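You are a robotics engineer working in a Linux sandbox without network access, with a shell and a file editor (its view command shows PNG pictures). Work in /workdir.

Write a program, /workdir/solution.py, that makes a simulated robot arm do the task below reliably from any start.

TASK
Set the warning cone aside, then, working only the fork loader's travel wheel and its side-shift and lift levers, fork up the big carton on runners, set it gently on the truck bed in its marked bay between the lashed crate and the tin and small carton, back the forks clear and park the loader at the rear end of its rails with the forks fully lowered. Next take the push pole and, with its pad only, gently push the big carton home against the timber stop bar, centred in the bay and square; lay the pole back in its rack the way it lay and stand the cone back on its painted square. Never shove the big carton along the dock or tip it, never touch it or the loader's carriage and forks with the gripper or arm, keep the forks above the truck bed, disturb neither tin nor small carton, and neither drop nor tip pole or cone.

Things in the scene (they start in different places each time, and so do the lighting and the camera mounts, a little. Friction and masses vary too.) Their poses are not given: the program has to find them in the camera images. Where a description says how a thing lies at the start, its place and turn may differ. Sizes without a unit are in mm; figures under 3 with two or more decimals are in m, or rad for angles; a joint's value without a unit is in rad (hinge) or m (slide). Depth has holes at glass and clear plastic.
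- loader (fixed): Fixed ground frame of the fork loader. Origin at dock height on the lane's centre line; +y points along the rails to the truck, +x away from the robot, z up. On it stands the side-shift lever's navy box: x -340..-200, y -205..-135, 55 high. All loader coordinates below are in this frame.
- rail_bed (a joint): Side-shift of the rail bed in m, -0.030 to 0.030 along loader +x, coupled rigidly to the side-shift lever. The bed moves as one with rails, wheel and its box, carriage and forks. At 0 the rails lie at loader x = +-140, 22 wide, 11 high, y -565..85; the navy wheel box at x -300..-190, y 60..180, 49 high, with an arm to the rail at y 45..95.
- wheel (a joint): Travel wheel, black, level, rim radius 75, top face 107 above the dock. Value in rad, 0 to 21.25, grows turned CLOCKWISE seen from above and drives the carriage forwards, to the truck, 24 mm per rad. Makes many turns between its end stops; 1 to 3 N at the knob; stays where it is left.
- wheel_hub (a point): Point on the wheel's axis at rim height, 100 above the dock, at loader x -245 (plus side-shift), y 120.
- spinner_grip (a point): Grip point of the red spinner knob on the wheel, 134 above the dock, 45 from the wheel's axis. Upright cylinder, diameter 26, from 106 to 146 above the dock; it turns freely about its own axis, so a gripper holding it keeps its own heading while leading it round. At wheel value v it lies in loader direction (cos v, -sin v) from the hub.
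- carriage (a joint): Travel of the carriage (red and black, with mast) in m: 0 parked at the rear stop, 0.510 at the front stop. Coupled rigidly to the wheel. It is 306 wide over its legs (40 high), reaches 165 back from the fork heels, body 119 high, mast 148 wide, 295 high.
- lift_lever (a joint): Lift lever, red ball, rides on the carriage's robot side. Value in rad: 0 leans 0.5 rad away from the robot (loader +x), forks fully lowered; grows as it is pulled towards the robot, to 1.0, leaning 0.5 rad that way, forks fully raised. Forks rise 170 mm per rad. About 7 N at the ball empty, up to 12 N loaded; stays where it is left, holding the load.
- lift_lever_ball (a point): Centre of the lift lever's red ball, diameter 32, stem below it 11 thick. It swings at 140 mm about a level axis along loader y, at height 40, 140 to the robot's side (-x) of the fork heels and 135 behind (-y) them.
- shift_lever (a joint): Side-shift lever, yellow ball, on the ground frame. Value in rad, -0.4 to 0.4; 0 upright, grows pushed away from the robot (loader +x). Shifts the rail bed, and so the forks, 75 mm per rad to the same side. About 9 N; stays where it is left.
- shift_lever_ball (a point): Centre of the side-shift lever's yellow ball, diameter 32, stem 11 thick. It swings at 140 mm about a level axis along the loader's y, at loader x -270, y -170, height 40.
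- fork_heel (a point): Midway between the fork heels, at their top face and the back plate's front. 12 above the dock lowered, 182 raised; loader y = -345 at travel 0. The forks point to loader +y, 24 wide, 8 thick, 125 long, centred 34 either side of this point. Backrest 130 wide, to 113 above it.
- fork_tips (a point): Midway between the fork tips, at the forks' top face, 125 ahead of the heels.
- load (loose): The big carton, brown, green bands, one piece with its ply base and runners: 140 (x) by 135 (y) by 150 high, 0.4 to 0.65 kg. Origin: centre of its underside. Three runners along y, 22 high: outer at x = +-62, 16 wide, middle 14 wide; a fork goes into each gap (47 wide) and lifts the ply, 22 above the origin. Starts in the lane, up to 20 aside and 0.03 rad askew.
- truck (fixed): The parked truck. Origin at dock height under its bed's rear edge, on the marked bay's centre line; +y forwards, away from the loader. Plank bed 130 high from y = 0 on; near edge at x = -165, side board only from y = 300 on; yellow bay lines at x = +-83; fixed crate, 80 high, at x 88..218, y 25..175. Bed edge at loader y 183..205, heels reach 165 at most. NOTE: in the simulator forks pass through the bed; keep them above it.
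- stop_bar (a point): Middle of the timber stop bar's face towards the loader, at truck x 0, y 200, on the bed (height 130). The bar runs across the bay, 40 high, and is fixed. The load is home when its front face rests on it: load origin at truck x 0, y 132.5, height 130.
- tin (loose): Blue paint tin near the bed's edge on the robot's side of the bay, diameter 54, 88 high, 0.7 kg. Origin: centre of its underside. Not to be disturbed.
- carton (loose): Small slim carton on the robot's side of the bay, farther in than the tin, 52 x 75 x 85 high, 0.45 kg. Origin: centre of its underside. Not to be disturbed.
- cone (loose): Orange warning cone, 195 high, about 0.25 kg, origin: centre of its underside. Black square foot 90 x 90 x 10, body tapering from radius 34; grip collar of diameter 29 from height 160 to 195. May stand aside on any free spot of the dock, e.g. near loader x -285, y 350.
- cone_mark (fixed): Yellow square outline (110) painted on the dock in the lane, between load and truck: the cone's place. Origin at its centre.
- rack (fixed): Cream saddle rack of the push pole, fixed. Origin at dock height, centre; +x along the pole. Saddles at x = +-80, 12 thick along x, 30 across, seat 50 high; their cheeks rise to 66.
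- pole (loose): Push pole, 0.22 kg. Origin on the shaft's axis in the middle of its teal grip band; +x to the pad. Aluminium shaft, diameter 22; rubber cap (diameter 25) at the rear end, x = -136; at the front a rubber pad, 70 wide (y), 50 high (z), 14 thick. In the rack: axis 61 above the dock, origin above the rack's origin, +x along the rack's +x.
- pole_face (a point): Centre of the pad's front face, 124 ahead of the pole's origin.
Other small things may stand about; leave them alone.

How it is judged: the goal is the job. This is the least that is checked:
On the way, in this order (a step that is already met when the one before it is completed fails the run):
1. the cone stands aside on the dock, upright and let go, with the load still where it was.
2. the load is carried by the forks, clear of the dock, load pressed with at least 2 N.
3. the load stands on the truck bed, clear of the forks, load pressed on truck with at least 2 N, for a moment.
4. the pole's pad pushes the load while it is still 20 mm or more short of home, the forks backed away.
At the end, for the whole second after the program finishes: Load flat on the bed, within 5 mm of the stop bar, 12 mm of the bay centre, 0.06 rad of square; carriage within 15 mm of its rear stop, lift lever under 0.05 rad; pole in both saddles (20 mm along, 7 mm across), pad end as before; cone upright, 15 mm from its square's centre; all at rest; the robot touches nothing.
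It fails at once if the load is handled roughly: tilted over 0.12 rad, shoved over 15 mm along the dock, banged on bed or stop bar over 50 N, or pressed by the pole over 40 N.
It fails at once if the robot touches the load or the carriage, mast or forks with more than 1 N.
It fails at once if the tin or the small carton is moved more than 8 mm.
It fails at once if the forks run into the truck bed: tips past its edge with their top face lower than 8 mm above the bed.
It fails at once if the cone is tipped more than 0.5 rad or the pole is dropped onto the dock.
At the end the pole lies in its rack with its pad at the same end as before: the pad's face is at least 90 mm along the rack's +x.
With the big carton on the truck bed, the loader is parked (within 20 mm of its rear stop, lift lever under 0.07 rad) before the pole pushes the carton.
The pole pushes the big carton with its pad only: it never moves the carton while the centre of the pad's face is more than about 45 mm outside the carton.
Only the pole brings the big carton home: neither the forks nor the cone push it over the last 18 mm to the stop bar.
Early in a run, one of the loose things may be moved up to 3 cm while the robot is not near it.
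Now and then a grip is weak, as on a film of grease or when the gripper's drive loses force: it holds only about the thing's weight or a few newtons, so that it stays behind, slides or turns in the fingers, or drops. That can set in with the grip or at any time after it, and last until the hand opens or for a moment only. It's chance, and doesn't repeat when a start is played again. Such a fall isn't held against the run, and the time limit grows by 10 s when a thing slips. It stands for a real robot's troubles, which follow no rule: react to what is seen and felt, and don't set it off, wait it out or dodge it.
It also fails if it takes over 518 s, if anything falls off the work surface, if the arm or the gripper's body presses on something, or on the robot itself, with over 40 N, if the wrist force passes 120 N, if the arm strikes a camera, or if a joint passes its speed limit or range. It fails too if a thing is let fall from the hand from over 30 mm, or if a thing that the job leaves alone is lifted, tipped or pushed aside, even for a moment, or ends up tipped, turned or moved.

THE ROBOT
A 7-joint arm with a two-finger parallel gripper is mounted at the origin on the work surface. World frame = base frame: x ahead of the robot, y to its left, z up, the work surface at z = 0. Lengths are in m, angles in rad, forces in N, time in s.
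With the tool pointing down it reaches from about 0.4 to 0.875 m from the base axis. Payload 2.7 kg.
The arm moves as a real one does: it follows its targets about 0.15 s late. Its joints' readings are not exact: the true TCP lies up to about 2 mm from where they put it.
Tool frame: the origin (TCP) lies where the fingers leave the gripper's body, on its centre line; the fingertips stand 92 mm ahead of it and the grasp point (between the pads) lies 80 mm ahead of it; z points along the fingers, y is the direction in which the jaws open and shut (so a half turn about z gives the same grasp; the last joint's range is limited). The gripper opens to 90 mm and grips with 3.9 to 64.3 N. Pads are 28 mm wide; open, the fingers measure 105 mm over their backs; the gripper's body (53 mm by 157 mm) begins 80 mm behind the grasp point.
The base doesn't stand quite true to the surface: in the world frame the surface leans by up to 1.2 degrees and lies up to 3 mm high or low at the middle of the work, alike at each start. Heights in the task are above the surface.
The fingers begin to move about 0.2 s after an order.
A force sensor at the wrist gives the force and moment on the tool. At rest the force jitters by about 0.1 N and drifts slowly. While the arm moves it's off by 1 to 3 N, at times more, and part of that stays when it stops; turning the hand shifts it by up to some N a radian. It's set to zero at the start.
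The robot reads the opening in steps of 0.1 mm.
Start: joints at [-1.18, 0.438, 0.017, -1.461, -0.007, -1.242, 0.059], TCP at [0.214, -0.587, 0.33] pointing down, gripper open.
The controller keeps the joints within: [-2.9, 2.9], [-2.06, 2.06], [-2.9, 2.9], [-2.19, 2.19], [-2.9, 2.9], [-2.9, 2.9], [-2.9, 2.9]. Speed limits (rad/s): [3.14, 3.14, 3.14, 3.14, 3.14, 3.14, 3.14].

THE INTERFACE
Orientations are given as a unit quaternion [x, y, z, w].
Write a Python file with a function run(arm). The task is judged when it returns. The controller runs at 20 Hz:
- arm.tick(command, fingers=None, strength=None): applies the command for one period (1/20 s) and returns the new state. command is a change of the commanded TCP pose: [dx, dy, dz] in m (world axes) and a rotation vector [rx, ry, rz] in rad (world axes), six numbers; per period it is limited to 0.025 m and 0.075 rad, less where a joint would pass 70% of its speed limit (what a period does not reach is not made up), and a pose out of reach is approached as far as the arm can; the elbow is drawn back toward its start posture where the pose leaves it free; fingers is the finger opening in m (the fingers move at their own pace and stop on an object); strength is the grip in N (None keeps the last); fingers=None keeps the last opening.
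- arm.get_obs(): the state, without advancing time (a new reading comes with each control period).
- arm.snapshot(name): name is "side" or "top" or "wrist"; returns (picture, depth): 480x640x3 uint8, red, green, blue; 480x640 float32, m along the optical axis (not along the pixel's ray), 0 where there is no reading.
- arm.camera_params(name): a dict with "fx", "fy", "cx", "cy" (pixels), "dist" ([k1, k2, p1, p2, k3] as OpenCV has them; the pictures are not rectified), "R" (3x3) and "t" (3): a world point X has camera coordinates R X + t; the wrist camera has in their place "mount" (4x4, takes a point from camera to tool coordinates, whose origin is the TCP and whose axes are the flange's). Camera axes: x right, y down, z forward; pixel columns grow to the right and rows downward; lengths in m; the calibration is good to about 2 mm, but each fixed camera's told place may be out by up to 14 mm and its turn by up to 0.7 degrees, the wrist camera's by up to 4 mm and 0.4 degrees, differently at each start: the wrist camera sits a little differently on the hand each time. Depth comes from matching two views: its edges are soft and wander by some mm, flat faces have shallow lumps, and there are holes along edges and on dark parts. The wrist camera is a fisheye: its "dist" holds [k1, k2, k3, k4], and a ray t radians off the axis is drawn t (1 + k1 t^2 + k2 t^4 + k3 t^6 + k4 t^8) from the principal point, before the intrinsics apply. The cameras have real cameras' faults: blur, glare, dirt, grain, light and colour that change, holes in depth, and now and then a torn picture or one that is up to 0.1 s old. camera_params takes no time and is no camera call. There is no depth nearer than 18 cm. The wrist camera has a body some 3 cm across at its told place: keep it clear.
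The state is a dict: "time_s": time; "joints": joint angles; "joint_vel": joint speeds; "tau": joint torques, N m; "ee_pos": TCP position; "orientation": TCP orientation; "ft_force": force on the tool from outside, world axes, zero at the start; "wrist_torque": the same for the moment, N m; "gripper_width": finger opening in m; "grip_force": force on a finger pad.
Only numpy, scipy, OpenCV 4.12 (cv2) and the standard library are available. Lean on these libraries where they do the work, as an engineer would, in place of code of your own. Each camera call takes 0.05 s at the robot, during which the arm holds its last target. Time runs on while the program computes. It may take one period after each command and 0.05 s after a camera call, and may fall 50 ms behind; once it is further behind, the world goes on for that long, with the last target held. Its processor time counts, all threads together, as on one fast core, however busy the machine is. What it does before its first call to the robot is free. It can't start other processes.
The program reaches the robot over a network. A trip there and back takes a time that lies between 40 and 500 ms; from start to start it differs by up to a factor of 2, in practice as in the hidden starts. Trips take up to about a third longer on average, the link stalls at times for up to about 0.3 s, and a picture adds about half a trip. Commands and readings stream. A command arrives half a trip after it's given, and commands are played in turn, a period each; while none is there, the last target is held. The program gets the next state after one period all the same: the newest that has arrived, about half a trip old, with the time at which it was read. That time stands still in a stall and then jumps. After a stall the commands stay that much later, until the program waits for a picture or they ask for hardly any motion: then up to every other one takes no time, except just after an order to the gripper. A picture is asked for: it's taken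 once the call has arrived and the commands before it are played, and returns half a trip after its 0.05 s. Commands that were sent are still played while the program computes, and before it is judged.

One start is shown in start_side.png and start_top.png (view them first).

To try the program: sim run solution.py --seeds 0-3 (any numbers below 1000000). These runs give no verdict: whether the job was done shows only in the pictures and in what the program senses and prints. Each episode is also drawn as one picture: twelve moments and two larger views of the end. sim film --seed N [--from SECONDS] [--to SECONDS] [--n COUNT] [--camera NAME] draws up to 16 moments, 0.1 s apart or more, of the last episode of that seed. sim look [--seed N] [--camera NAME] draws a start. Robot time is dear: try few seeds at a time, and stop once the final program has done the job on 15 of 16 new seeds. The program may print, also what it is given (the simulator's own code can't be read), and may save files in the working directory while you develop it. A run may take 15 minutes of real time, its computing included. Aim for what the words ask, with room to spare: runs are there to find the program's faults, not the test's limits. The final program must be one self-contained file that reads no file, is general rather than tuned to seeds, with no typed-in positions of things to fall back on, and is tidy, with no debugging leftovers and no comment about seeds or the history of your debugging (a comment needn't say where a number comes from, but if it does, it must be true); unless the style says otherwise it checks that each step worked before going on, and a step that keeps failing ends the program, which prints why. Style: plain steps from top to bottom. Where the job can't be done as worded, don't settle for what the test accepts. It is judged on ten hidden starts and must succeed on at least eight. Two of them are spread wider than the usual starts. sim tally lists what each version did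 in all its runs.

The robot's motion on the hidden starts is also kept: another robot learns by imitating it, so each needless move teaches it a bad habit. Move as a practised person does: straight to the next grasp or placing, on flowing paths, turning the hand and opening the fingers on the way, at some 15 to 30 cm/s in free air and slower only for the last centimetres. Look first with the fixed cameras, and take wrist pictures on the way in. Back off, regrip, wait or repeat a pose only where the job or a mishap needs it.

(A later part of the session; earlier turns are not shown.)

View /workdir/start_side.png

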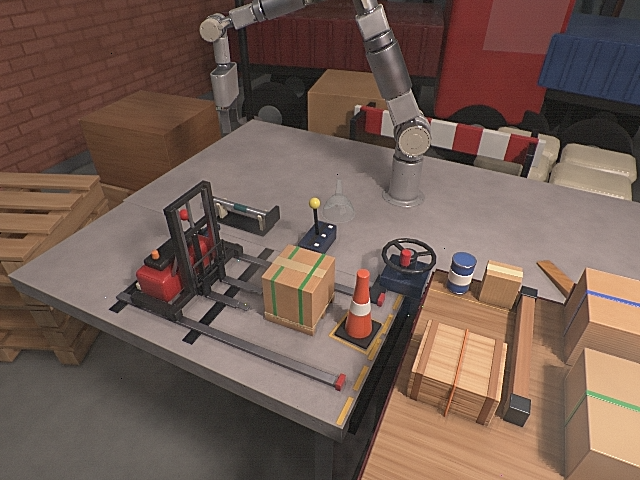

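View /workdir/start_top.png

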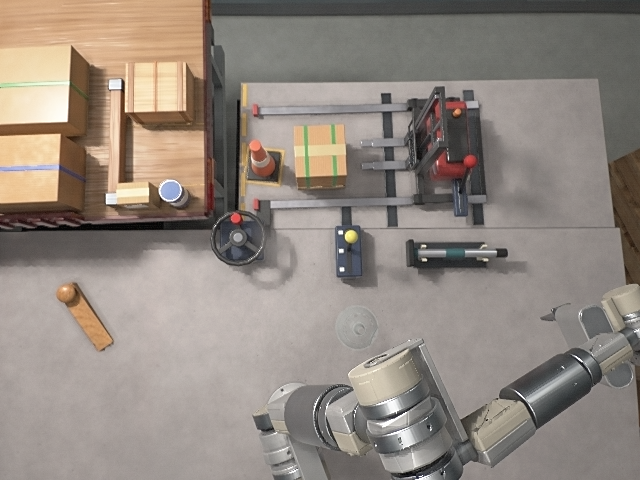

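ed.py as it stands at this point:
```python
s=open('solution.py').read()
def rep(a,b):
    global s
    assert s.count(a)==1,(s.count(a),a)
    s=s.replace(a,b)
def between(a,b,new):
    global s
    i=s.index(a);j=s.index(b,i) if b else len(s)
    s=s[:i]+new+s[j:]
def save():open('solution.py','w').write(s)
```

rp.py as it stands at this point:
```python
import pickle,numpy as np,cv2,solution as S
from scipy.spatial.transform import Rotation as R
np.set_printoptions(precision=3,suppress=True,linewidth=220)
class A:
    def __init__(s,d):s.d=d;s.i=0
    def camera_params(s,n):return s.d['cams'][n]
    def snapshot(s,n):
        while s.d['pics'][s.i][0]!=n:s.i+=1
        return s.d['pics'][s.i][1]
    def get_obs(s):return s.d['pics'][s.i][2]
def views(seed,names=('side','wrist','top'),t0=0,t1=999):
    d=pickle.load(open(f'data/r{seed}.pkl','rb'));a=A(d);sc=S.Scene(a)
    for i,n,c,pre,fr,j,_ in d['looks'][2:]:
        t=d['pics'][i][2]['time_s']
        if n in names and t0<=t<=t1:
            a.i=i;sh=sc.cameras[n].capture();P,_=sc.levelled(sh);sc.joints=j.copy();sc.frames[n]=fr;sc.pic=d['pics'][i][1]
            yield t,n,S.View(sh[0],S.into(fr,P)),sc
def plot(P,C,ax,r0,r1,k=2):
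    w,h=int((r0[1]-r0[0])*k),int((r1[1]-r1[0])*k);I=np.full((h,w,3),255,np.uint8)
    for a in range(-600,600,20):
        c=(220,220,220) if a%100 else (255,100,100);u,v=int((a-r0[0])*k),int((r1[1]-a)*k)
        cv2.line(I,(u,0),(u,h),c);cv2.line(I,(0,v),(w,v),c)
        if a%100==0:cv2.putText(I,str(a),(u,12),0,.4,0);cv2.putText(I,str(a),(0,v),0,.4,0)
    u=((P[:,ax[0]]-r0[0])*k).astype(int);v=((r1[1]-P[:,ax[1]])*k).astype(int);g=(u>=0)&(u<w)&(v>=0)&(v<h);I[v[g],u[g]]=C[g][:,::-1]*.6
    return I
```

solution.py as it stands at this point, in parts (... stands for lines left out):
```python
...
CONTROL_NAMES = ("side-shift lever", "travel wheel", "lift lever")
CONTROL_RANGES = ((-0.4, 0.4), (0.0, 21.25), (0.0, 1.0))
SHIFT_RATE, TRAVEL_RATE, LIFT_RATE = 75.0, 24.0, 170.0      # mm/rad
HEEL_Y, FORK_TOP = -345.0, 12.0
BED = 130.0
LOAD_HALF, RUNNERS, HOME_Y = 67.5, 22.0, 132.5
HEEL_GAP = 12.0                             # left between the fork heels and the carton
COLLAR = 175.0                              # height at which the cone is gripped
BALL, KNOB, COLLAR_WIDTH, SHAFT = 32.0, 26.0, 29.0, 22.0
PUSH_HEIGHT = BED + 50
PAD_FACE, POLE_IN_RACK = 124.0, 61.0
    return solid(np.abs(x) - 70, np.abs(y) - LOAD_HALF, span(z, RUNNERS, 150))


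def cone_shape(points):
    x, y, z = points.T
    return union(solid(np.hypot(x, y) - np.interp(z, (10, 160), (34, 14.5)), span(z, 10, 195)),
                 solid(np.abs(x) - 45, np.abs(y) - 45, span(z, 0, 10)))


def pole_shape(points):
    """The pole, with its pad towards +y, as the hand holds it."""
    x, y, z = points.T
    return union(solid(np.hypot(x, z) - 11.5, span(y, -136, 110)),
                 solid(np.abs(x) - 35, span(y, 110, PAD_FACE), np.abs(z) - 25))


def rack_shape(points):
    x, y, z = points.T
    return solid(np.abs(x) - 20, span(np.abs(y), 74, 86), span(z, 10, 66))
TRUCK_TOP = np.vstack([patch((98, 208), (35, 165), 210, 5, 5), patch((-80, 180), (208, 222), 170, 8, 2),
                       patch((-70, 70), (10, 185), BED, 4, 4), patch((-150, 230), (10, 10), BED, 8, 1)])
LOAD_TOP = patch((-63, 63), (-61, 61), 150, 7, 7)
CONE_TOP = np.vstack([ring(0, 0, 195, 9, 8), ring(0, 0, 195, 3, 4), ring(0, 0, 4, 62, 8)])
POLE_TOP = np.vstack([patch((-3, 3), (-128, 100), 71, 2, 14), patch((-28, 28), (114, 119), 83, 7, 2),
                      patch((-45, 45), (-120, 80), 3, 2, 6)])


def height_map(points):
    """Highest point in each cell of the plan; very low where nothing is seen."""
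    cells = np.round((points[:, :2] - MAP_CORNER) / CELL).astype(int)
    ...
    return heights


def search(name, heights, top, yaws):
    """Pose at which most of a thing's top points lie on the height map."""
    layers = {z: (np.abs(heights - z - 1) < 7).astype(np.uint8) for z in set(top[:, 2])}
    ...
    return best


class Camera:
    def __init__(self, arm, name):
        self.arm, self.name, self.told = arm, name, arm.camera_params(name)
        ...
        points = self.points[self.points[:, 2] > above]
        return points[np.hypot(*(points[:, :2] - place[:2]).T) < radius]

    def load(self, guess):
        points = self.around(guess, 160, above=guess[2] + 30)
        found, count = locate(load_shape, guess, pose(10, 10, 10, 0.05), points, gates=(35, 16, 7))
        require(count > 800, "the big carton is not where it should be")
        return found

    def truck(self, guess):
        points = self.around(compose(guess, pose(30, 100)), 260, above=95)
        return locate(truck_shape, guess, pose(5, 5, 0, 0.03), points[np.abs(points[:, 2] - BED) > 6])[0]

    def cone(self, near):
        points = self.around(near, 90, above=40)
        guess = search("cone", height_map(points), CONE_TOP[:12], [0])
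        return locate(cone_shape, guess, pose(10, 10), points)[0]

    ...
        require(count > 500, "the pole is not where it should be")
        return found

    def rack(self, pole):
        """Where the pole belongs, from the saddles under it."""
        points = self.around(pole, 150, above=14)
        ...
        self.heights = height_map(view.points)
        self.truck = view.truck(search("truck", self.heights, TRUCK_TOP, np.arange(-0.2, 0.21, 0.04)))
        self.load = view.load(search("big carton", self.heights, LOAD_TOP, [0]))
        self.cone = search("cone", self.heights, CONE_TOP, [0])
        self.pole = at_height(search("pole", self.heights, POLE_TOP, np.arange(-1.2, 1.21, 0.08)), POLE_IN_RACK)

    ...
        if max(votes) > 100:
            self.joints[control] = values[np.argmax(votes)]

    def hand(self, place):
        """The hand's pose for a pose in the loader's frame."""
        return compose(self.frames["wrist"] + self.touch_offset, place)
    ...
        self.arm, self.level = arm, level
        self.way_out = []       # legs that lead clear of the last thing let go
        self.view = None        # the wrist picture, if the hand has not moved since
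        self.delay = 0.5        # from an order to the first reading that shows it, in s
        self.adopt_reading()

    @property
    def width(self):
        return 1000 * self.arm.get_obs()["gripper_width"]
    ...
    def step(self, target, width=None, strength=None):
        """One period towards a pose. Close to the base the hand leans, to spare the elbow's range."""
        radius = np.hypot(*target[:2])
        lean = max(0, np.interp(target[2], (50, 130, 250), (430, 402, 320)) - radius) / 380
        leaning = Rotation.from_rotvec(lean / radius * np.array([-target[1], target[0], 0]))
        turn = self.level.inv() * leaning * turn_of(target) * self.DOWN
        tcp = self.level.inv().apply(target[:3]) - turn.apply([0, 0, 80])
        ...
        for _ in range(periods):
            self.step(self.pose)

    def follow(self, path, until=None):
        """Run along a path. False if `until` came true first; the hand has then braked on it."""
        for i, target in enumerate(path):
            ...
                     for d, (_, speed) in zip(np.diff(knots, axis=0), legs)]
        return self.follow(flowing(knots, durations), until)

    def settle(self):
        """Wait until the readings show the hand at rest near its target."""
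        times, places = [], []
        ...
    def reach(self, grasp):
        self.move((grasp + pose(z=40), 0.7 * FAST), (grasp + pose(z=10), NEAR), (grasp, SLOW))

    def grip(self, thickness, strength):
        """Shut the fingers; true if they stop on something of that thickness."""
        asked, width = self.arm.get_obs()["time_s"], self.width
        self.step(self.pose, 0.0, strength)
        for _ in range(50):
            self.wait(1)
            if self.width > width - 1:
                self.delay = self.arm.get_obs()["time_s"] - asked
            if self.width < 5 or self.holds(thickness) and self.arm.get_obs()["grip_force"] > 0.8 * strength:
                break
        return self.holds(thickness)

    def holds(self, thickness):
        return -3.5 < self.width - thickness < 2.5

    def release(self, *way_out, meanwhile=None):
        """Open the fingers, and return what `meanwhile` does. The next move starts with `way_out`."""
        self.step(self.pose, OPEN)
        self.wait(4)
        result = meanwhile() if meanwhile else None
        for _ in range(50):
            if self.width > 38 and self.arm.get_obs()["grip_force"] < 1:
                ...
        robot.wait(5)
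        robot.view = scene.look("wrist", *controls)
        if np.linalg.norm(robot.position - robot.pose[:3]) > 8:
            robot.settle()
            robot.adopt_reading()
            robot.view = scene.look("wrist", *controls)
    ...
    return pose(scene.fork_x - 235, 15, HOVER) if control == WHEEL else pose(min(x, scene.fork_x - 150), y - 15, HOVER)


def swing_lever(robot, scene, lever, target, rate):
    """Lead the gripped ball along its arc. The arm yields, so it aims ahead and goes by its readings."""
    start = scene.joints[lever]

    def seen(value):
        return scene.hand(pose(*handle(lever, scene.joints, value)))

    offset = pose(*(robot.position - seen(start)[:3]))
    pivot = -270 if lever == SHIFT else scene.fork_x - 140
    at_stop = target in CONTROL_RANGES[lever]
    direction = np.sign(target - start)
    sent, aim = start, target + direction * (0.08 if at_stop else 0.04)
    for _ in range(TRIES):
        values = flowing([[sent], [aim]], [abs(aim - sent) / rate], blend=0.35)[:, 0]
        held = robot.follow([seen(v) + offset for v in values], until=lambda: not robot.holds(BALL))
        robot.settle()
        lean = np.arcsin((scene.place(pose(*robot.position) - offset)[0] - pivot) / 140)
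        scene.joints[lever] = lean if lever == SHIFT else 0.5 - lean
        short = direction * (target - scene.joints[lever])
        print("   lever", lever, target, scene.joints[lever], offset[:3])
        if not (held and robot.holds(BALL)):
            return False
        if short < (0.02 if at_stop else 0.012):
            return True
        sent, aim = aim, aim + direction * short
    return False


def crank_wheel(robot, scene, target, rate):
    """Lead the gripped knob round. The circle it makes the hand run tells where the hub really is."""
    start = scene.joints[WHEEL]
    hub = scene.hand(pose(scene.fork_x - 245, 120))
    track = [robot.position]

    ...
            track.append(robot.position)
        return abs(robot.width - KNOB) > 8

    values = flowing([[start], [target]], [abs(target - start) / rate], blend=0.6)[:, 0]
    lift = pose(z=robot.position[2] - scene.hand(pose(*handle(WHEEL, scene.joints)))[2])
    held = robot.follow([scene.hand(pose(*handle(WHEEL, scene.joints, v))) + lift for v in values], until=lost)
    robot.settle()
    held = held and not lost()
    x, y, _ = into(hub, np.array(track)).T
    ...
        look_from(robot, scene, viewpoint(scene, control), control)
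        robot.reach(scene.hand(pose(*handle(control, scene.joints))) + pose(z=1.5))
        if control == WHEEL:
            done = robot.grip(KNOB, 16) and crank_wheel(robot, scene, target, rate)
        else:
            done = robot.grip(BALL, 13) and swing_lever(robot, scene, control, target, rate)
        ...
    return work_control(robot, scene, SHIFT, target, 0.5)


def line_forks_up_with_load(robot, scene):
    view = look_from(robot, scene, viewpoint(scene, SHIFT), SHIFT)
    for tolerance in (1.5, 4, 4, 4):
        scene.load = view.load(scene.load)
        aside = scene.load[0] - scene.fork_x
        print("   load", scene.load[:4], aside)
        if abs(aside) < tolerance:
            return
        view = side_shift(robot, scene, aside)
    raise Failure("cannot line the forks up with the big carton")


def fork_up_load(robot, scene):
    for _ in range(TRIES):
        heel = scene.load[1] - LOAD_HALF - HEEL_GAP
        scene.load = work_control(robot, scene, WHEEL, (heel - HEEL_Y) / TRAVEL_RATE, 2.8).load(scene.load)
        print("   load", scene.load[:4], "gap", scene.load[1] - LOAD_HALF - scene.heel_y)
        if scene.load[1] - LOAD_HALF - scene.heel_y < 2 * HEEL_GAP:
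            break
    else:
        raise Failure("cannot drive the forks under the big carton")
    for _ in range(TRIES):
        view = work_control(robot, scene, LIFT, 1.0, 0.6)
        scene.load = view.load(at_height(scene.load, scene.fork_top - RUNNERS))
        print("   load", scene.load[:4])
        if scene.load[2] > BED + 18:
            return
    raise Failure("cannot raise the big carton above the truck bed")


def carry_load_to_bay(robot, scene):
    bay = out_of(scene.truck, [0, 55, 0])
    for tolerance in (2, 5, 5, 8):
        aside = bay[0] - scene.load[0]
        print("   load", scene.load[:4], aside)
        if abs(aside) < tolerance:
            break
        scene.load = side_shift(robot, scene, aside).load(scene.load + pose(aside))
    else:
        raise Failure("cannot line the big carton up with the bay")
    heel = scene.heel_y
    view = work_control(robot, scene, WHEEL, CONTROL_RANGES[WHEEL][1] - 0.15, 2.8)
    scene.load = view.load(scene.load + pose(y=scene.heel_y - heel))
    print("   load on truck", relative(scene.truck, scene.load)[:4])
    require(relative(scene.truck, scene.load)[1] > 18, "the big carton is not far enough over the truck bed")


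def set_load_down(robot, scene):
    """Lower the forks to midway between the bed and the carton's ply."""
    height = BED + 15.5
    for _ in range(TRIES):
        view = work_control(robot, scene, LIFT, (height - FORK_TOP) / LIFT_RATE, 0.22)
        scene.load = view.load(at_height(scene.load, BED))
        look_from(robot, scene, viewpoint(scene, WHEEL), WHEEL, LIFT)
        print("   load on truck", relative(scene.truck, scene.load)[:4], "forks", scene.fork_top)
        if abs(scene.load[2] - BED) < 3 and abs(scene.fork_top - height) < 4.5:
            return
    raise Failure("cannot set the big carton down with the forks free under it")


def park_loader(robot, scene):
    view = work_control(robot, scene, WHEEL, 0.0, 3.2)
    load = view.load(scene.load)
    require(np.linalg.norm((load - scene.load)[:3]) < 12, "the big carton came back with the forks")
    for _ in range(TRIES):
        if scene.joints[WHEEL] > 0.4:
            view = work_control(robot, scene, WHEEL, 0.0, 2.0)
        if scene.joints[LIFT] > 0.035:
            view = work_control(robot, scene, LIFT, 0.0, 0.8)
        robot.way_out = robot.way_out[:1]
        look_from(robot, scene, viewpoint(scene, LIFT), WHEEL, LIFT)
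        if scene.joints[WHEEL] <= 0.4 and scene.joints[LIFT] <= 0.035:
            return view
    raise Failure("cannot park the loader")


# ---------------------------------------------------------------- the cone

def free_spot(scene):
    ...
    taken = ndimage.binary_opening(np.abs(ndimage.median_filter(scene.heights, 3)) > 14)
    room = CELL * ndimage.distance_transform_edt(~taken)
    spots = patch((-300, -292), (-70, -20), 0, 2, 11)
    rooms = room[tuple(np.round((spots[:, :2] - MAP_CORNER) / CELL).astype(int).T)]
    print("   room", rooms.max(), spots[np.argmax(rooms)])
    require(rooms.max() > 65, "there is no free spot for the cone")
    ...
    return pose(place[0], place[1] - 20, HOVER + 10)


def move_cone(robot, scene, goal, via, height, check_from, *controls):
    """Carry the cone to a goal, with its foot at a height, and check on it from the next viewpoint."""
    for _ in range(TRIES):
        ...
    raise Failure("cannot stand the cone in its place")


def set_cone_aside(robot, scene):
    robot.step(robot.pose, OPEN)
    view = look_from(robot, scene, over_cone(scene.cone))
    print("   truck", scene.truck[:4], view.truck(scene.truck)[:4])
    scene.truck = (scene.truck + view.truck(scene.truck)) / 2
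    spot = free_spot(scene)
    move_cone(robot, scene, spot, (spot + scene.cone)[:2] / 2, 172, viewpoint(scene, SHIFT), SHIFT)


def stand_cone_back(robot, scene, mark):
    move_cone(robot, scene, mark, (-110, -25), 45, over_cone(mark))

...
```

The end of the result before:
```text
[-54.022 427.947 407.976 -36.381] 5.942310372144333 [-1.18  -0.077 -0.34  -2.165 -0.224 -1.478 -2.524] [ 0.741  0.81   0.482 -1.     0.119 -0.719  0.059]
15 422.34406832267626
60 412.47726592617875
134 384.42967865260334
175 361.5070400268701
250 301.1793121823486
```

```bash
cd /workdir; cat > e2.py <<'E'
from ed import *
between('def rack_shape','def fit(','')
between('def cone_shape','def pole_shape','''def cone_shape(points):
    """The cone, with its foot taken as round."""
    radius, z = np.hypot(points[:, 0], points[:, 1]), points[:, 2]
    return union(solid(radius - np.interp(z, (10, 160), (34, 14.5)), span(z, 10, 195)),
                 solid(radius - 48, span(z, 0, 10)))


''')
between('    def load(self','    def truck(self','''    def load(self, guess):
        """The big carton: its middle from its top face, then its side faces' place and turn."""
        local = into(guess, self.around(guess, 150, above=guess[2] + 95))
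        top = local[np.abs(local[:, 2] - 150) < 8]
        require(len(top) > 400, "the big carton is not where it should be")
        guess = compose(guess, pose(middle_of_run(top[:, 0], 140), middle_of_run(top[:, 1], 135), np.median(top[:, 2]) - 150))
        points = self.around(guess, 110, above=guess[2] + 30)
        points = points[np.abs(into(guess, points)[:, 1]) < LOAD_HALF - 5]
        found, count = locate(load_shape, guess, pose(5, 0, 5, 0.03), points, gates=(10, 6))
        require(count > 800, "the big carton is not where it should be")
        return found

''')
rep('''class Camera:''','''def middle_of_run(values, length):
    """Middle of the stretch of that length which the values fill best."""
    counts, edges = np.histogram(values, np.arange(-150, 151, 3))
    filled = np.minimum(counts, np.median(counts[counts > 0]))
    middle = edges[np.argmax(ndimage.uniform_filter1d(filled, round(length / 3)))] + 1.5
    return np.percentile(values[np.abs(values - middle) < length / 2 + 5], (2, 98)).mean()


class Camera:''')
between('    def cone(self','    def rack(self','''    def cone(self, near, radius=90):
        """The cone, standing."""
        points = self.around(near, radius, above=40)
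        guess = search("cone", height_map(points), CONE_TOP, [0])
        found, count = locate(cone_shape, guess, pose(10, 10), points)
        require(count > 100, "cannot find the cone")
        return found

    def pole(self, guess):
        found, count = locate(pole_shape, guess, pose(10, 10, 10, 0.1, 0.1, 0.1), self.around(guess, 190, above=12),
                              gates=(24, 12, 6))
        require(count > 1200, "the pole is not where it should be")
        return found

    def hold(self, hand, load):
        """The pole's pose in the hand, in which it may have slid and turned."""
        points = self.around(hand, 270, above=20)
        points = into(hand, points[into(load, points)[:, 1] < -LOAD_HALF - 3])
        x, y, z = points.T
        points = points[(np.abs(x) < 42) & ((np.abs(y) > 40) | (z < -20))]
        points = points[::len(points) // 1200 + 1]
        holds = [np.r_[out_of(pose(pitch=pitch), [0, slide, 0]), 0, pitch, 0]
                 for pitch in np.arange(-1.5, 1.51, 0.1) for slide in np.arange(-90, 121, 10)]
        guess = max(holds, key=lambda hold: np.exp(-(pole_shape(into(hold, points)) / 5) ** 2).sum())
        return locate(pole_shape, guess, pose(3, 5, 3, 0, 0.1), points, gates=(10, 6))[0]

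''')
rep('''CONE_TOP = np.vstack([ring(0, 0, 195, 9, 8), ring(0, 0, 195, 3, 4), ring(0, 0, 4, 62, 8)])''','''CONE_TOP = np.vstack([ring(0, 0, 196, 9, 8), ring(0, 0, 196, 3, 4)])''')
rep('''self.cone = search("cone", self.heights, CONE_TOP, [0])''','''self.cone = view.cone((self.load + self.truck) / 2, 150)
        self.mark, self.mark_score = self.cone, 0.0''')
rep('''    def hand(self, place):''','''    def find_load(self, view, guess):
        """Update the big carton's pose from a view or, if that is spoilt, from fresh ones."""
        try:
            self.load = view.load(guess)
        except Failure:
            self.load = (self.look("side") + self.look("top")).load(guess)

    def find_mark(self, view):
        """Update the cone's square, if this view shows it better than those before."""
        score, mark = view.mark(self.mark)
        if score > self.mark_score:
            self.mark_score, self.mark = score, mark

    def find_fallen(self, name, view, shape, rest_poses, others):
        """Pose of a long thing that fell, from what else than the known things lies on the dock.

        `rest_poses` are its poses when it lies along y, centred on the origin.
        """
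        points = view.around(pose(-150, -200), 480, above=15)
        x, y, z = points.T
        carriage = (span(x - self.fork_x, -205, 165) < 0) & (span(y - self.heel_y, -175, 12) < 0)
        points = points[(z < 150) & ~carriage & (into(self.truck, points)[:, :2] < (-180, -15)).any(axis=1)]
        known = union(loader_shape(points, self.joints), load_shape(into(self.load, points)),
                      *(other_shape(into(place, points)) for other_shape, place in others))
        points = points[known > 9]
        plan = ndimage.binary_opening(ndimage.binary_closing(height_map(points) > 0), np.ones((3, 3)))
        blobs, count = ndimage.label(ndimage.binary_dilation(plan, iterations=4))
        require(count > 0, f"cannot find the {name}")
        labels = blobs[map_cells(points)]
        points = points[labels == 1 + np.argmax(np.bincount(blobs[plan])[1:])]
        along = np.linalg.eigh(np.cov(points[:, :2].T))[1][:, 1]
        ends = np.percentile((points[:, :2] - points[:, :2].mean(0)) @ along, (1, 99))
        centre = points[:, :2].mean(0) + ends.mean() * along
        fits = []
        for yaw in (np.arctan2(-along[0], along[1]), np.arctan2(along[0], -along[1])):
            for rest in rest_poses:
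                guess = compose(pose(*centre, np.median(points[:, 2]) - 12, yaw), rest)
                fits.append(locate(shape, guess, pose(20, 20, 20, 0.2, 0.2, 0.2 * (shape is pole_shape)), points, (40, 16, 6)))
        found, count = max(fits, key=lambda result: result[1])
        print("   fallen", name, found, count, len(points), [c for _, c in fits])
        require(count > 0.4 * len(points), f"cannot make out how the {name} lies")
        return found

    def hand(self, place):''')
between('def height_map','def search','''def map_cells(points):
    return tuple(np.clip(np.round((points[:, :2] - MAP_CORNER) / CELL), 0, np.subtract(MAP_SIZE, 1)).astype(int).T)


def height_map(points):
    """Highest point in each cell of the plan; very low where nothing is seen."""
    heights = np.full(MAP_SIZE, -1000.0)
    np.maximum.at(heights, map_cells(points), points[:, 2])
    return heights


''')
rep("room[tuple(np.round((spots[:, :2] - MAP_CORNER) / CELL).astype(int).T)]","room[map_cells(spots)]")
rep('''        lean = max(0, np.interp(target[2], (50, 130, 250), (430, 402, 320)) - radius) / 380
''','''        inner_reach = np.sqrt(max(0, 450 ** 2 - (target[2] + 54) ** 2))
        lean = max(0, inner_reach - radius) / 380
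''')
between('    def grip(self','    def holds','''    def grip(self, thickness, strength):
        """Shut the fingers, gently at the last; true if they stop on something of that thickness."""
        asked, opening, idle = self.arm.get_obs()["time_s"], self.width, self.force
        jaws = turn_of(self.pose).apply([1, 0, 0])
        widths = np.r_[np.arange(OPEN - 6, thickness + 12, -6), np.arange(thickness + 12, thickness - 2, -3), np.zeros(50)]
        self.touched = None
        for i, width in enumerate(widths):
            self.step(self.pose, width if i == 0 or width != widths[i - 1] else None, strength)
            push = (self.force - idle) @ jaws
            if self.width > opening - 1:
                self.delay = self.arm.get_obs()["time_s"] - asked
            if self.width > thickness + 18:
                idle = self.force
            elif self.touched is None and (abs(push) > 2 or self.width < thickness):
                self.touched = self.position + jaws * np.sign(push) * max(0, self.width - thickness + 1) / 2
            if self.width < 5 or self.holds(thickness) and self.arm.get_obs()["grip_force"] > 0.8 * strength:
                break
        return self.holds(thickness)

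''')
rep('''        self.delay = 0.5 ''','''        self.touched = None     # the middle of the gripped thing when a finger first met it
        self.delay = 0.5 ''')
between('def swing_lever','def crank_wheel','''def swing_lever(robot, scene, lever, target, rate):
    """Lead the gripped ball along its arc. The arm yields, so it aims ahead and goes by its readings."""
    start = scene.joints[lever]

    def ball(value):
        return scene.hand(pose(*handle(lever, scene.joints, value)))

    if robot.touched is not None:
        print("   touched", robot.touched - ball(start)[:3], robot.position - ball(start)[:3])
        scene.touch_offset[0] += np.clip(robot.touched[0] - ball(start)[0], -6, 6)
    offset = pose(0, *(robot.position - ball(start)[:3])[1:])
    pivot = -270 if lever == SHIFT else scene.fork_x - 140
    lead, tolerance = (0.08, 0.02) if target in CONTROL_RANGES[lever] else (0.052, 0.02) if lever == SHIFT else (0.04, 0.012)
    direction = np.sign(target - start)
    sent, aim = start, target + direction * lead
    for _ in range(TRIES):
        values = flowing([[sent], [aim]], [abs(aim - sent) / rate], blend=0.35)[:, 0]
        held = robot.follow([ball(v) + offset for v in values], until=lambda: not robot.holds(BALL))
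        robot.settle()
        if not (held and robot.holds(BALL)):
            return False
        lean = np.arcsin((scene.place(pose(*robot.position))[0] - pivot) / 140)
        scene.joints[lever] = lean if lever == SHIFT else 0.5 - lean
        short = direction * (target - scene.joints[lever])
        print("   lever", lever, target, scene.joints[lever])
        if short < tolerance:
            return True
        sent, aim = aim, aim + direction * short
    return False


''')
between('    values = flowing([[start], [target]], [abs(target - start) / rate], blend=0.6)','    robot.settle()','''    values = flowing([[start], [target]], [abs(target - start) / rate], blend=0.6)[:, 0]
    path = [at_height(scene.hand(pose(*handle(WHEEL, scene.joints, v))), robot.pose[2]) for v in values]
    held = robot.follow(path, until=lost, give=0.004)
''')
between('    def follow(','    def move(','''    def follow(self, path, until=None, give=0.0):
        """Run along a path, yielding `give` mm a period to each newton of upward force.

        False if `until` came true first; the hand has then braked on the path.
        """
        rise = pose()
        for i, target in enumerate(path):
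            rise[2] += give * (self.force - self.idle_force)[2]
            self.step(target + rise)
            if until and until():
                for late in (0.7, 1.1, 1.25):
                    self.step(rise + [np.interp(i + late, np.arange(len(path)), c) for c in np.transpose(path)])
                return False
        return True

''')
rep('asked, opening, idle = self.arm.get_obs()["time_s"], self.width, self.force','asked, opening = self.arm.get_obs()["time_s"], self.width')
rep('(self.force - idle) @','(self.force - self.idle_force) @');rep('    idle = self.force','    self.idle_force = self.force')
rep('''        self.adopt_reading()

    @property''','''        self.idle_force = self.force    # the sensor's reading just before the last grip
        self.adopt_reading()

    @property''')
rep("robot.grip(KNOB, 16)","robot.grip(KNOB, 13)")
between('def line_forks_up','# ---------------------------------------------------------------- the cone','''def line_forks_up_with_load(robot, scene):
    view = look_from(robot, scene, viewpoint(scene, SHIFT), SHIFT)
    for tolerance in (1.5, 4, 4, 4):
        scene.find_load(view, scene.load)
        aside = scene.load[0] - scene.fork_x
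        print("   load", scene.load[:4], aside)
        if abs(aside) < tolerance:
            return
        view = side_shift(robot, scene, aside)
    raise Failure("cannot line the forks up with the big carton")


def drive_to(robot, scene, heel_y, rate):
    """Drive the fork heels to a place along the lane, and check on the mast that they got there."""
    for _ in range(TRIES):
        view = work_control(robot, scene, WHEEL, (heel_y - HEEL_Y) / TRAVEL_RATE, rate)
        seen = view.heel_y(scene.fork_x)
        print("   heel", heel_y, scene.heel_y, seen)
        if abs(seen - scene.heel_y) > 10:
            scene.joints[WHEEL] = (seen - HEEL_Y) / TRAVEL_RATE
        if abs(scene.heel_y - heel_y) < 7:
            return view
    raise Failure("cannot drive the loader to its place")


def fork_up_load(robot, scene):
    drive_to(robot, scene, scene.load[1] - LOAD_HALF - HEEL_GAP, 2.8)
    for _ in range(TRIES):
        view = work_control(robot, scene, LIFT, 1.0, 0.6)
        scene.find_load(view, at_height(scene.load, scene.fork_top - RUNNERS))
        print("   load", scene.load[:4], "on forks", scene.load[0] - scene.fork_x, scene.load[1] - LOAD_HALF - scene.heel_y)
        if scene.load[2] > BED + 18:
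            return
    raise Failure("cannot raise the big carton above the truck bed")


def carry_load_to_bay(robot, scene):
    bay = out_of(scene.truck, [0, 55, 0])
    for tolerance in (2, 5, 5, 8):
        aside = bay[0] - scene.load[0]
        print("   load", scene.load[:4], aside)
        if abs(aside) < tolerance:
            break
        scene.find_load(side_shift(robot, scene, aside), scene.load + pose(aside))
    else:
        raise Failure("cannot line the big carton up with the bay")
    arrived = scene.load + pose(y=FRONT_Y - scene.heel_y)
    scene.find_load(drive_to(robot, scene, FRONT_Y, 2.8), arrived)
    print("   load on truck", relative(scene.truck, scene.load)[:4])
    require(relative(scene.truck, scene.load)[1] > 18, "the big carton is not far enough over the truck bed")


def set_load_down(robot, scene):
    """Lower the forks to midway between the bed and the carton's ply."""
    height = BED + 15.5
    for _ in range(TRIES):
        view = work_control(robot, scene, LIFT, (height - FORK_TOP) / LIFT_RATE, 0.22)
        scene.find_load(view, at_height(scene.load, BED))
        look_from(robot, scene, viewpoint(scene, WHEEL), WHEEL, LIFT)
        print("   load on truck", relative(scene.truck, scene.load)[:4], "forks", scene.fork_top)
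        if abs(scene.load[2] - BED) < 3 and abs(scene.fork_top - height) < 4.5:
            return
    raise Failure("cannot set the big carton down with the forks free under it")


def park_loader(robot, scene):
    stood = scene.load
    view = drive_to(robot, scene, HEEL_Y + 1.5, 3.2)
    scene.find_load(view, stood)
    print("   load on truck", relative(scene.truck, scene.load)[:4])
    require(stood[1] - scene.load[1] < 15, "the big carton came back with the forks")
    scene.find_mark(view)
    scene.find_mark(work_control(robot, scene, LIFT, 0.0, 0.8))


''')
rep("HEEL_Y, FORK_TOP = -345.0, 12.0","HEEL_Y, FRONT_Y, FORK_TOP = -345.0, 162.0, 12.0             # heels parked, at the truck, lowered")
rep('''    def truck(self''','''    def heel_y(self, fork_x):
        """Where along the lane the fork heels are, from the mast."""
        x, y, z = (self.points[span(self.points[:, 2], 130, 290) < 0][::3] - (fork_x, 0, 0)).T
        x, y, z = (v[np.abs(x) < 85] for v in (x, y, z))
        places = np.arange(HEEL_Y - 10, FRONT_Y + 14, 2.0)
        distances = np.array([mast_shape(x, y - place, z) for place in places])
        behind = np.array([np.count_nonzero(span(y - place, -70, -54) < 0) for place in places])
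        return places[np.argmax(np.exp(-(distances / 4) ** 2).sum(1) - behind)]

    def truck(self''')
between('def move_cone','def set_cone_aside','''def look_all_round(robot, scene, place):
    """Every camera's view, with the hand up above a place where something fell."""
    robot.way_out.append((at_height(robot.pose, max(robot.pose[2], HOVER)), FAST))
    return look_from(robot, scene, pose(place[0], place[1] - 50, HOVER + 70)) + scene.look("side") + scene.look("top")


def right_cone(robot, scene, lying):
    """Stand a fallen cone up: lifted by the collar in a light grip, it swings onto its foot."""
    collar = out_of(lying, [0, 0, COLLAR])
    heading = (collar - lying[:3])[:2] / np.linalg.norm((collar - lying[:3])[:2])
    spot = pose(*(lying[:2] - 45 * heading))
    yaw = (lying[3] + np.pi) % np.pi
    yaw -= np.pi * (yaw > 0.8)
    robot.move((scene.hand(pose(*collar[:2], HOVER, yaw)), FAST))
    robot.reach(scene.hand(pose(*collar[:2], max(collar[2], 17), yaw)))
    if robot.grip(COLLAR_WIDTH, 4):
        arc = [pose(*(spot[:2] + (collar[:2] - spot[:2]) * np.cos(a)), collar[2] + (COLLAR + 25 - collar[2]) * np.sin(a), yaw)
               for a in np.linspace(0.2, np.pi / 2, 7)]
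        robot.move(*[(scene.hand(p), NEAR) for p in arc], (scene.hand(pose(*spot[:2], COLLAR, yaw)), SLOW))
        robot.settle()
    robot.release((at_height(robot.pose, HOVER - 20), NEAR))
    return spot


def find_cone_again(robot, scene, place):
    """Look for the cone after it slipped near a place, and stand it up if it fell over."""
    for _ in range(TRIES):
        view = look_all_round(robot, scene, place)
        ball = np.linalg.norm(view.points - handle(SHIFT, scene.joints), axis=1) < 30
        try:
            return View(None, view.points[~ball & (view.points[:, 1] < scene.truck[1])]).cone(place, 250)
        except Failure:
            lying = scene.find_fallen("cone", view, cone_shape, [pose(0, -97, 10, pitch=-1.73)], [(pole_shape, scene.pole)])
            place = right_cone(robot, scene, lying)
    raise Failure("cannot stand the cone up again")


def move_cone(robot, scene, goal, via, height, check_from, *controls):
    """Carry the cone to a goal, with its foot at a height, and check on it from the next viewpoint."""
    for _ in range(TRIES):
        scene.cone = look_from(robot, scene, over_cone(scene.cone)).cone(scene.cone)
        grasp, end = (scene.hand(pose(*p[:2], COLLAR)) for p in (scene.cone, goal))
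        robot.reach(grasp)
        carried = robot.grip(COLLAR_WIDTH, 15) and robot.carry(
            COLLAR_WIDTH, (grasp + pose(z=25), NEAR), (grasp + pose(z=height), FAST),
            *[(scene.hand(pose(*p, COLLAR + height)), FAST) for p in via],
            (end + pose(z=height), FAST), (end + pose(z=35), FAST), (end + pose(z=12), NEAR), (end, SLOW))
        robot.release((robot.pose + pose(z=45), NEAR))
        try:
            require(carried, "it slipped from the fingers")
            scene.cone = look_from(robot, scene, check_from, *controls).cone(goal)
        except Failure as failure:
            print(f"Looking for the cone: {failure}.")
            scene.cone = find_cone_again(robot, scene, scene.place(pose(*robot.last_held)))
        print("   cone", scene.cone[:2], goal[:2])
        off = np.linalg.norm((scene.cone - goal)[:2])
        if off < 10:
            return
        if off < 60:
            via, height = [], 40
        elif np.linalg.norm((scene.hand(scene.cone) - grasp)[:2]) > 30:
            via, height = [], CONE_LIFT
    raise Failure("cannot stand the cone in its place")


''')
rep("move_cone(robot, scene, spot, (spot + scene.cone)[:2] / 2, 172,","move_cone(robot, scene, spot, [], CONE_LIFT,")
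rep("BALL, KNOB,","CONE_LIFT = 172.0                           # its foot then clears the big carton and the wheel\nBALL, KNOB,")
rep('''    def settle(self):''','''    def carry(self, thickness, *legs):
        """Move with a thing in the fingers; false as soon as it is lost."""
        def lost():
            if self.holds(thickness):
                self.last_held = self.position
            return not self.holds(thickness)

        carried = self.move(*legs, until=lost)
        self.wait(2)
        return carried and not lost()

    def settle(self):''')
rep("        self.touched = None\n","        self.touched, self.last_held = None, self.pose[:3]\n")
rep('''        self.delay = 0.5 ''','''        self.last_held = None   # where the gripped thing was last felt in the fingers
        self.delay = 0.5 ''')
between('def stand_cone_back',None,'''def stand_cone_back(robot, scene):
    print("   mark", scene.mark_score, scene.mark)
    require(scene.mark_score > 0.12, "cannot find the cone's square")
    move_cone(robot, scene, scene.mark, [(-110, -25)], 45, over_cone(scene.mark))


# ---------------------------------------------------------------- the pole

BALANCED = pose(y=-10)      # the pole's pose in a hand that has just gripped it


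def hand_for(pole, hold):
    """The hand's pose that puts the pole at a pose, given the pole's pose in the hand."""
    hand = pose(yaw=pole[3] - hold[3], pitch=np.clip(pole[4] - hold[4], -0.6, 0.6))
    hand[:3] = pole[:3] - turn_of(hand).apply(hold[:3])
    return hand


def over_pole(pole, back=45):
    return compose(pose(*pole[:2], 0, pole[3]), pose(0, -back, 195))


def over_lane(scene):
    """A waypoint from which the pole comes down clear of the mast, the side-shift lever and the cone."""
    return scene.hand(pose(-120, -190, HOVER))


def check_hold(robot, scene, view, hold):
    """The pole's pose in the hand: as before, unless the view shows that it has slid or turned."""
    seen = view.hold(scene.place(np.r_[robot.position, robot.pose[3:]]), scene.load)
    print("   hold", seen)
    return seen * (0, 1, 1, 0, 1, 0) if abs(seen[1] - hold[1]) > 12 or abs(seen[4] - hold[4]) > 0.08 else hold


def push_load(robot, scene):
    """Bring the gripped pole behind the carton and push. Returns whether it is home, and the hold."""
    start = at_height(compose(scene.load, pose(y=-LOAD_HALF - PAD_FACE)), PUSH_HEIGHT)
    home = compose(scene.truck, pose(0, HOME_Y, BED))
    end = at_height(compose(home, pose(y=-LOAD_HALF - PAD_FACE)), PUSH_HEIGHT)
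    hold = BALANCED

    def hand(pole, ahead):
        return hand_for(scene.hand(compose(pole, pose(y=ahead))), hold)

    def pressure():
        return (idle - robot.force) @ turn_of(robot.pose).apply([0, 1, 0])

    if not robot.carry(SHAFT, (robot.pose + pose(z=30), NEAR), (at_height(robot.pose, HOVER - 10), FAST),
                       (over_lane(scene), FAST), (hand(start, -30), FAST)):
        return False, hold
    view = scene.look("side")
    scene.find_mark(scene.look("wrist"))
    hold = check_hold(robot, scene, view, hold)
    if abs(hold[4]) > 0.15 or abs(hold[1] - BALANCED[1]) > 25 or not robot.holds(SHAFT):
        return False, hold

    idle = robot.force
    legs = [(hand(start, -6), NEAR), (hand(start, 4), 35), (hand(end, -10), 60)]
    for beyond in (5, 10):
        robot.move(*legs, (hand(end, beyond), 18), until=lambda: pressure() > 14 or not robot.holds(SHAFT))
        robot.settle()
        view = scene.look("side")
        scene.load = view.load_in_bay(scene.truck)
        legs, off = [], relative(home, scene.load)
        print("   push", pressure(), off[:4])
        if pressure() > 3.5 or off[1] < -10:
            break
    hold = check_hold(robot, scene, view, hold)
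    robot.way_out = [(robot.pose + pose(*out_of(pose(yaw=robot.pose[3]), [0, -40, 0])), NEAR)]
    return off[1] > -4.5 and pressure() > 3.5, hold


def lay_pole_in_rack(robot, scene, seat, hold, *via):
    """Carry the pole to its seat, a pose in the robot's frame, and let go; false if it is lost."""
    hand = hand_for(seat, hold)
    carried = robot.carry(SHAFT, *via, (at_height(hand, HOVER - 10), FAST), (hand + pose(z=45), FAST),
                          (hand + pose(z=20), NEAR), (hand, SLOW))
    robot.release((robot.pose + pose(z=45), NEAR))
    return carried


def retrieve_pole(robot, scene, seat):
    """Find the pole where it fell, and bring it back to its rack."""
    for _ in range(TRIES):
        view = look_all_round(robot, scene, scene.place(pose(*robot.last_held)))
        pole = scene.find_fallen("pole", view, pole_shape, [pose(y=6), pose(y=6, roll=np.pi / 2)], [(cone_shape, scene.cone)])
        if np.linalg.norm((scene.hand(pole) - seat)[:3]) < 15:
            return
        grasp = hand_for(scene.hand(pole), BALANCED)
        robot.way_out = [(at_height(grasp, HOVER), FAST)]
        robot.reach(grasp)
        if not robot.grip(SHAFT, 25):
            robot.release()
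        elif lay_pole_in_rack(robot, scene, seat, BALANCED, (grasp + pose(z=30), NEAR), (at_height(grasp, HOVER), FAST)):
            return
    raise Failure("cannot pick the pole up again")


def push_load_home(robot, scene):
    """Push the carton home and lay the pole back. After a slip the pole is gripped anew in its rack."""
    view = look_from(robot, scene, over_pole(scene.pole), LIFT)
    require(scene.joints[LIFT] < 0.05, "the forks are not fully lowered")
    scene.pole = view.pole(scene.pole)
    rack = view.rack(scene.pole)
    seat = scene.hand(rack)
    print("   pole", scene.pole, "rack", rack)
    is_home = False
    for _ in range(TRIES):
        robot.reach(hand_for(scene.hand(scene.pole), BALANCED))
        if not robot.grip(SHAFT, 25):
            robot.release((robot.pose + pose(z=45), NEAR))
        elif is_home:
            hand = hand_for(seat, BALANCED)
            robot.carry(SHAFT, (robot.pose + pose(z=30), NEAR), (hand + pose(z=30), NEAR), (hand, SLOW))
            robot.release((robot.pose + pose(z=45), NEAR))
        else:
            is_home, hold = push_load(robot, scene)
            if not lay_pole_in_rack(robot, scene, seat, hold, (over_lane(scene), FAST)):
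                print("The pole slipped from the fingers; looking for it.")
                retrieve_pole(robot, scene, seat)
        scene.pole = look_from(robot, scene, over_pole(rack, back=10)).pole(rack)
        off = relative(rack, scene.pole)
        print("   pole", off)
        if is_home and np.all(np.abs(off[:5]) < (5, 12, 4, 0.04, 0.04)):
            robot.way_out = [(scene.hand(pose(rack[0], -260, HOVER)), FAST)]
            return
    raise Failure("cannot lay the pole in its rack" if is_home else "cannot push the big carton home")


def check_load_is_home(scene):
    off = relative(compose(scene.truck, pose(0, HOME_Y, BED)), scene.load)
    require(abs(off[0]) < 12 and abs(off[3]) < 0.06, "the big carton is at the stop bar, but not centred and square")


def run(arm):
    try:
        scene = Scene(arm)
        robot = Robot(arm, scene.level)
        set_cone_aside(robot, scene)
        line_forks_up_with_load(robot, scene)
        fork_up_load(robot, scene)
        carry_load_to_bay(robot, scene)
        set_load_down(robot, scene)
        park_loader(robot, scene)
        push_load_home(robot, scene)
        stand_cone_back(robot, scene)
        check_load_is_home(scene)
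        print("The job is done.")
    except Failure as failure:
        print(f"Stopped: {failure}.")
''')
rep('''    def heel_y(self, fork_x):''','''    def load_in_bay(self, truck):
        """The big carton, standing anywhere along the bay."""
        x, y, z = into(truck, self.around(truck, 230, above=BED + 142)).T
        along = y[(np.abs(x) < 60) & (z < BED + 158) & (span(y, -40, 205) < 0)]
        require(len(along) > 200, "the big carton is not in the bay")
        return self.load(compose(truck, pose(0, 90 + middle_of_run(along - 90, 135), BED)))

    def heel_y(self, fork_x):''')
save()
E
python3 e2.py; cat > a6.py <<'E'
from rp import *
import time
for s in (1,2,3,4):
  print(s)
  for t,n,v,sc in views(s):
    if n=='wrist' and not 12<t<17:continue
    z=160 if sc.joints[2]>.9 else 0
    if t<52:l=v.load(S.at_height(sc.load,z))
    else:l=S.relative(sc.truck,v.load(S.compose(sc.truck,S.pose(0,50,z))) if z else v.load_in_bay(sc.truck))
    t0=time.time();h=v.heel_y(sc.fork_x);print('%.0f'%t,n,l[:4],'fork %.1f'%sc.fork_x,'heel %.1f'%(h-sc.heel_y),'%.2f'%(time.time()-t0))
    if t>94.5:
        o=sc.cameras['side'].arm.get_obs();rb=S.Robot(sc.cameras['side'].arm,sc.level);sc.frames['wrist']=[l[4] for l in rb.arm.d['looks'] if l[1]=='wrist' and l[0]<rb.arm.i][-1]
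        t0=time.time();print('   hold',v.hold(sc.place(rb.pose),S.compose(sc.truck,l)),time.time()-t0)
E
OMP_NUM_THREADS=1 python3 a6.py
```

```text
1
14 wrist [  -6.172 -113.917   -0.014   -0.003] fork -20.7 heel 0.0 0.04
19 side [  -8.218 -111.44    -0.376   -0.008] fork -6.2 heel 0.0 0.08
29 side [  -8.565 -111.867   -0.152   -0.013] fork -6.3 heel -0.9 0.06
38 side [  -8.15  -110.345  160.009   -0.007] fork -6.8 heel 1.1 0.07
45 side [   0.767 -110.241  159.705    0.002] fork 2.1 heel 1.1 0.06
57 side [ -0.857  57.764 159.866  -0.012] fork 3.4 heel -0.1 0.06
64 side [ -1.053  57.07  129.579  -0.009] fork 3.7 heel -2.1 0.07
78 side [ -1.315  57.476 129.546  -0.013] fork 3.1 heel 1.3 0.07
2
14 wrist [  5.196 -98.153   0.547  -0.023] fork 0.7 heel -0.3 0.03
18 side [  3.574 -97.506  -0.749  -0.019] fork 6.5 heel -0.3 0.05
28 side [  3.406 -96.69    0.069  -0.019] fork 8.7 heel -1.0 0.05
37 side [  3.424 -94.216 159.851  -0.027] fork 8.6 heel 1.0 0.05
44 side [ -3.767 -94.673 159.661  -0.024] fork 1.4 heel 1.0 0.05
56 side [  1.456  45.661 159.576  -0.009] fork 1.5 heel -0.4 0.04
63 side [  0.986  45.365 129.818  -0.004] fork 1.8 heel -0.4 0.06
76 side [  1.499  45.584 129.938  -0.007] fork 1.7 heel 0.8 0.06
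85 side [  1.081  45.138 129.659  -0.006] fork 2.0 heel 0.8 0.06
96 side [  1.017  45.093 129.504  -0.006] fork 2.0 heel 1.3 0.05
   hold [ 3.018 -9.011 -1.507  0.    -0.004  0.   ] 0.07080197334289551
101 side [  2.867 129.472 129.56   -0.009] fork 2.0 heel 1.3 0.06
   hold [ 3.709 -9.608 -1.279  0.    -0.006  0.   ] 0.09104061126708984
3
14 wrist [ -15.059 -113.269   -0.153   -0.02 ] fork -8.8 heel 0.7 0.03
19 side [ -19.004 -109.641   -0.004   -0.03 ] fork -16.3 heel 0.7 0.05
29 side [ -18.458 -110.395    0.158   -0.026] fork -13.5 heel -0.2 0.05
38 side [ -17.989 -109.849  159.715   -0.027] fork -13.8 heel 1.8 0.05
46 side [   4.824 -109.608  159.598   -0.02 ] fork 9.4 heel 3.8 0.05
58 side [ -1.041  55.448 159.34   -0.027] fork 9.8 heel 1.7 0.04
66 side [ -0.609  54.962 129.603  -0.02 ] fork 10.3 heel -0.3 0.05
80 side [ -0.767  54.838 129.947  -0.018] fork 9.4 heel 0.3 0.07
89 side [ -0.846  54.985 129.801  -0.014] fork 10.1 heel 0.3 0.05
100 side [ -1.202  55.025 129.85   -0.02 ] fork 10.1 heel 1.0 0.06
   hold [  2.563 -10.565   0.171   0.     -0.01    0.   ] 0.07061553001403809
105 side [ -0.614 131.504 129.446   0.003] fork 10.1 heel 1.0 0.06
   hold [  4.108 -10.733  -1.717   0.     -0.001   0.   ] 0.07667994499206543
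4
16 wrist [   5.459 -115.844    0.192   -0.025] fork -0.5 heel 0.2 0.03
20 side [   4.996 -113.176    0.792   -0.021] fork 8.0 heel 0.2 0.05
30 side [   4.795 -112.666    0.253   -0.016] fork 8.0 heel 0.2 0.04
41 side [   4.874 -110.973  161.095   -0.007] fork 7.6 heel 2.2 0.05
48 side [  14.179 -111.623  160.89    -0.024] fork 16.4 heel 2.2 0.04
60 side [  1.372  45.992 160.055  -0.015] fork 16.2 heel 1.8 0.04
68 side [  1.688  46.211 130.448  -0.024] fork 16.8 heel 1.8 0.05
82 side [  2.074  46.386 130.768  -0.019] fork 17.1 heel 0.3 0.06
92 side [  1.877  46.317 130.12   -0.012] fork 16.8 heel 0.3 0.07
103 side [  1.609  46.184 130.005  -0.022] fork 16.8 heel 0.7 0.06
   hold [ 1.598 -5.987 -0.805  0.    -0.008  0.   ] 0.06670522689819336
109 side [  1.198 132.471 130.821   0.001] fork 16.8 heel 0.7 0.05
   hold [ 1.919 -5.819  0.054  0.    -0.011  0.   ] 0.07017946243286133
```

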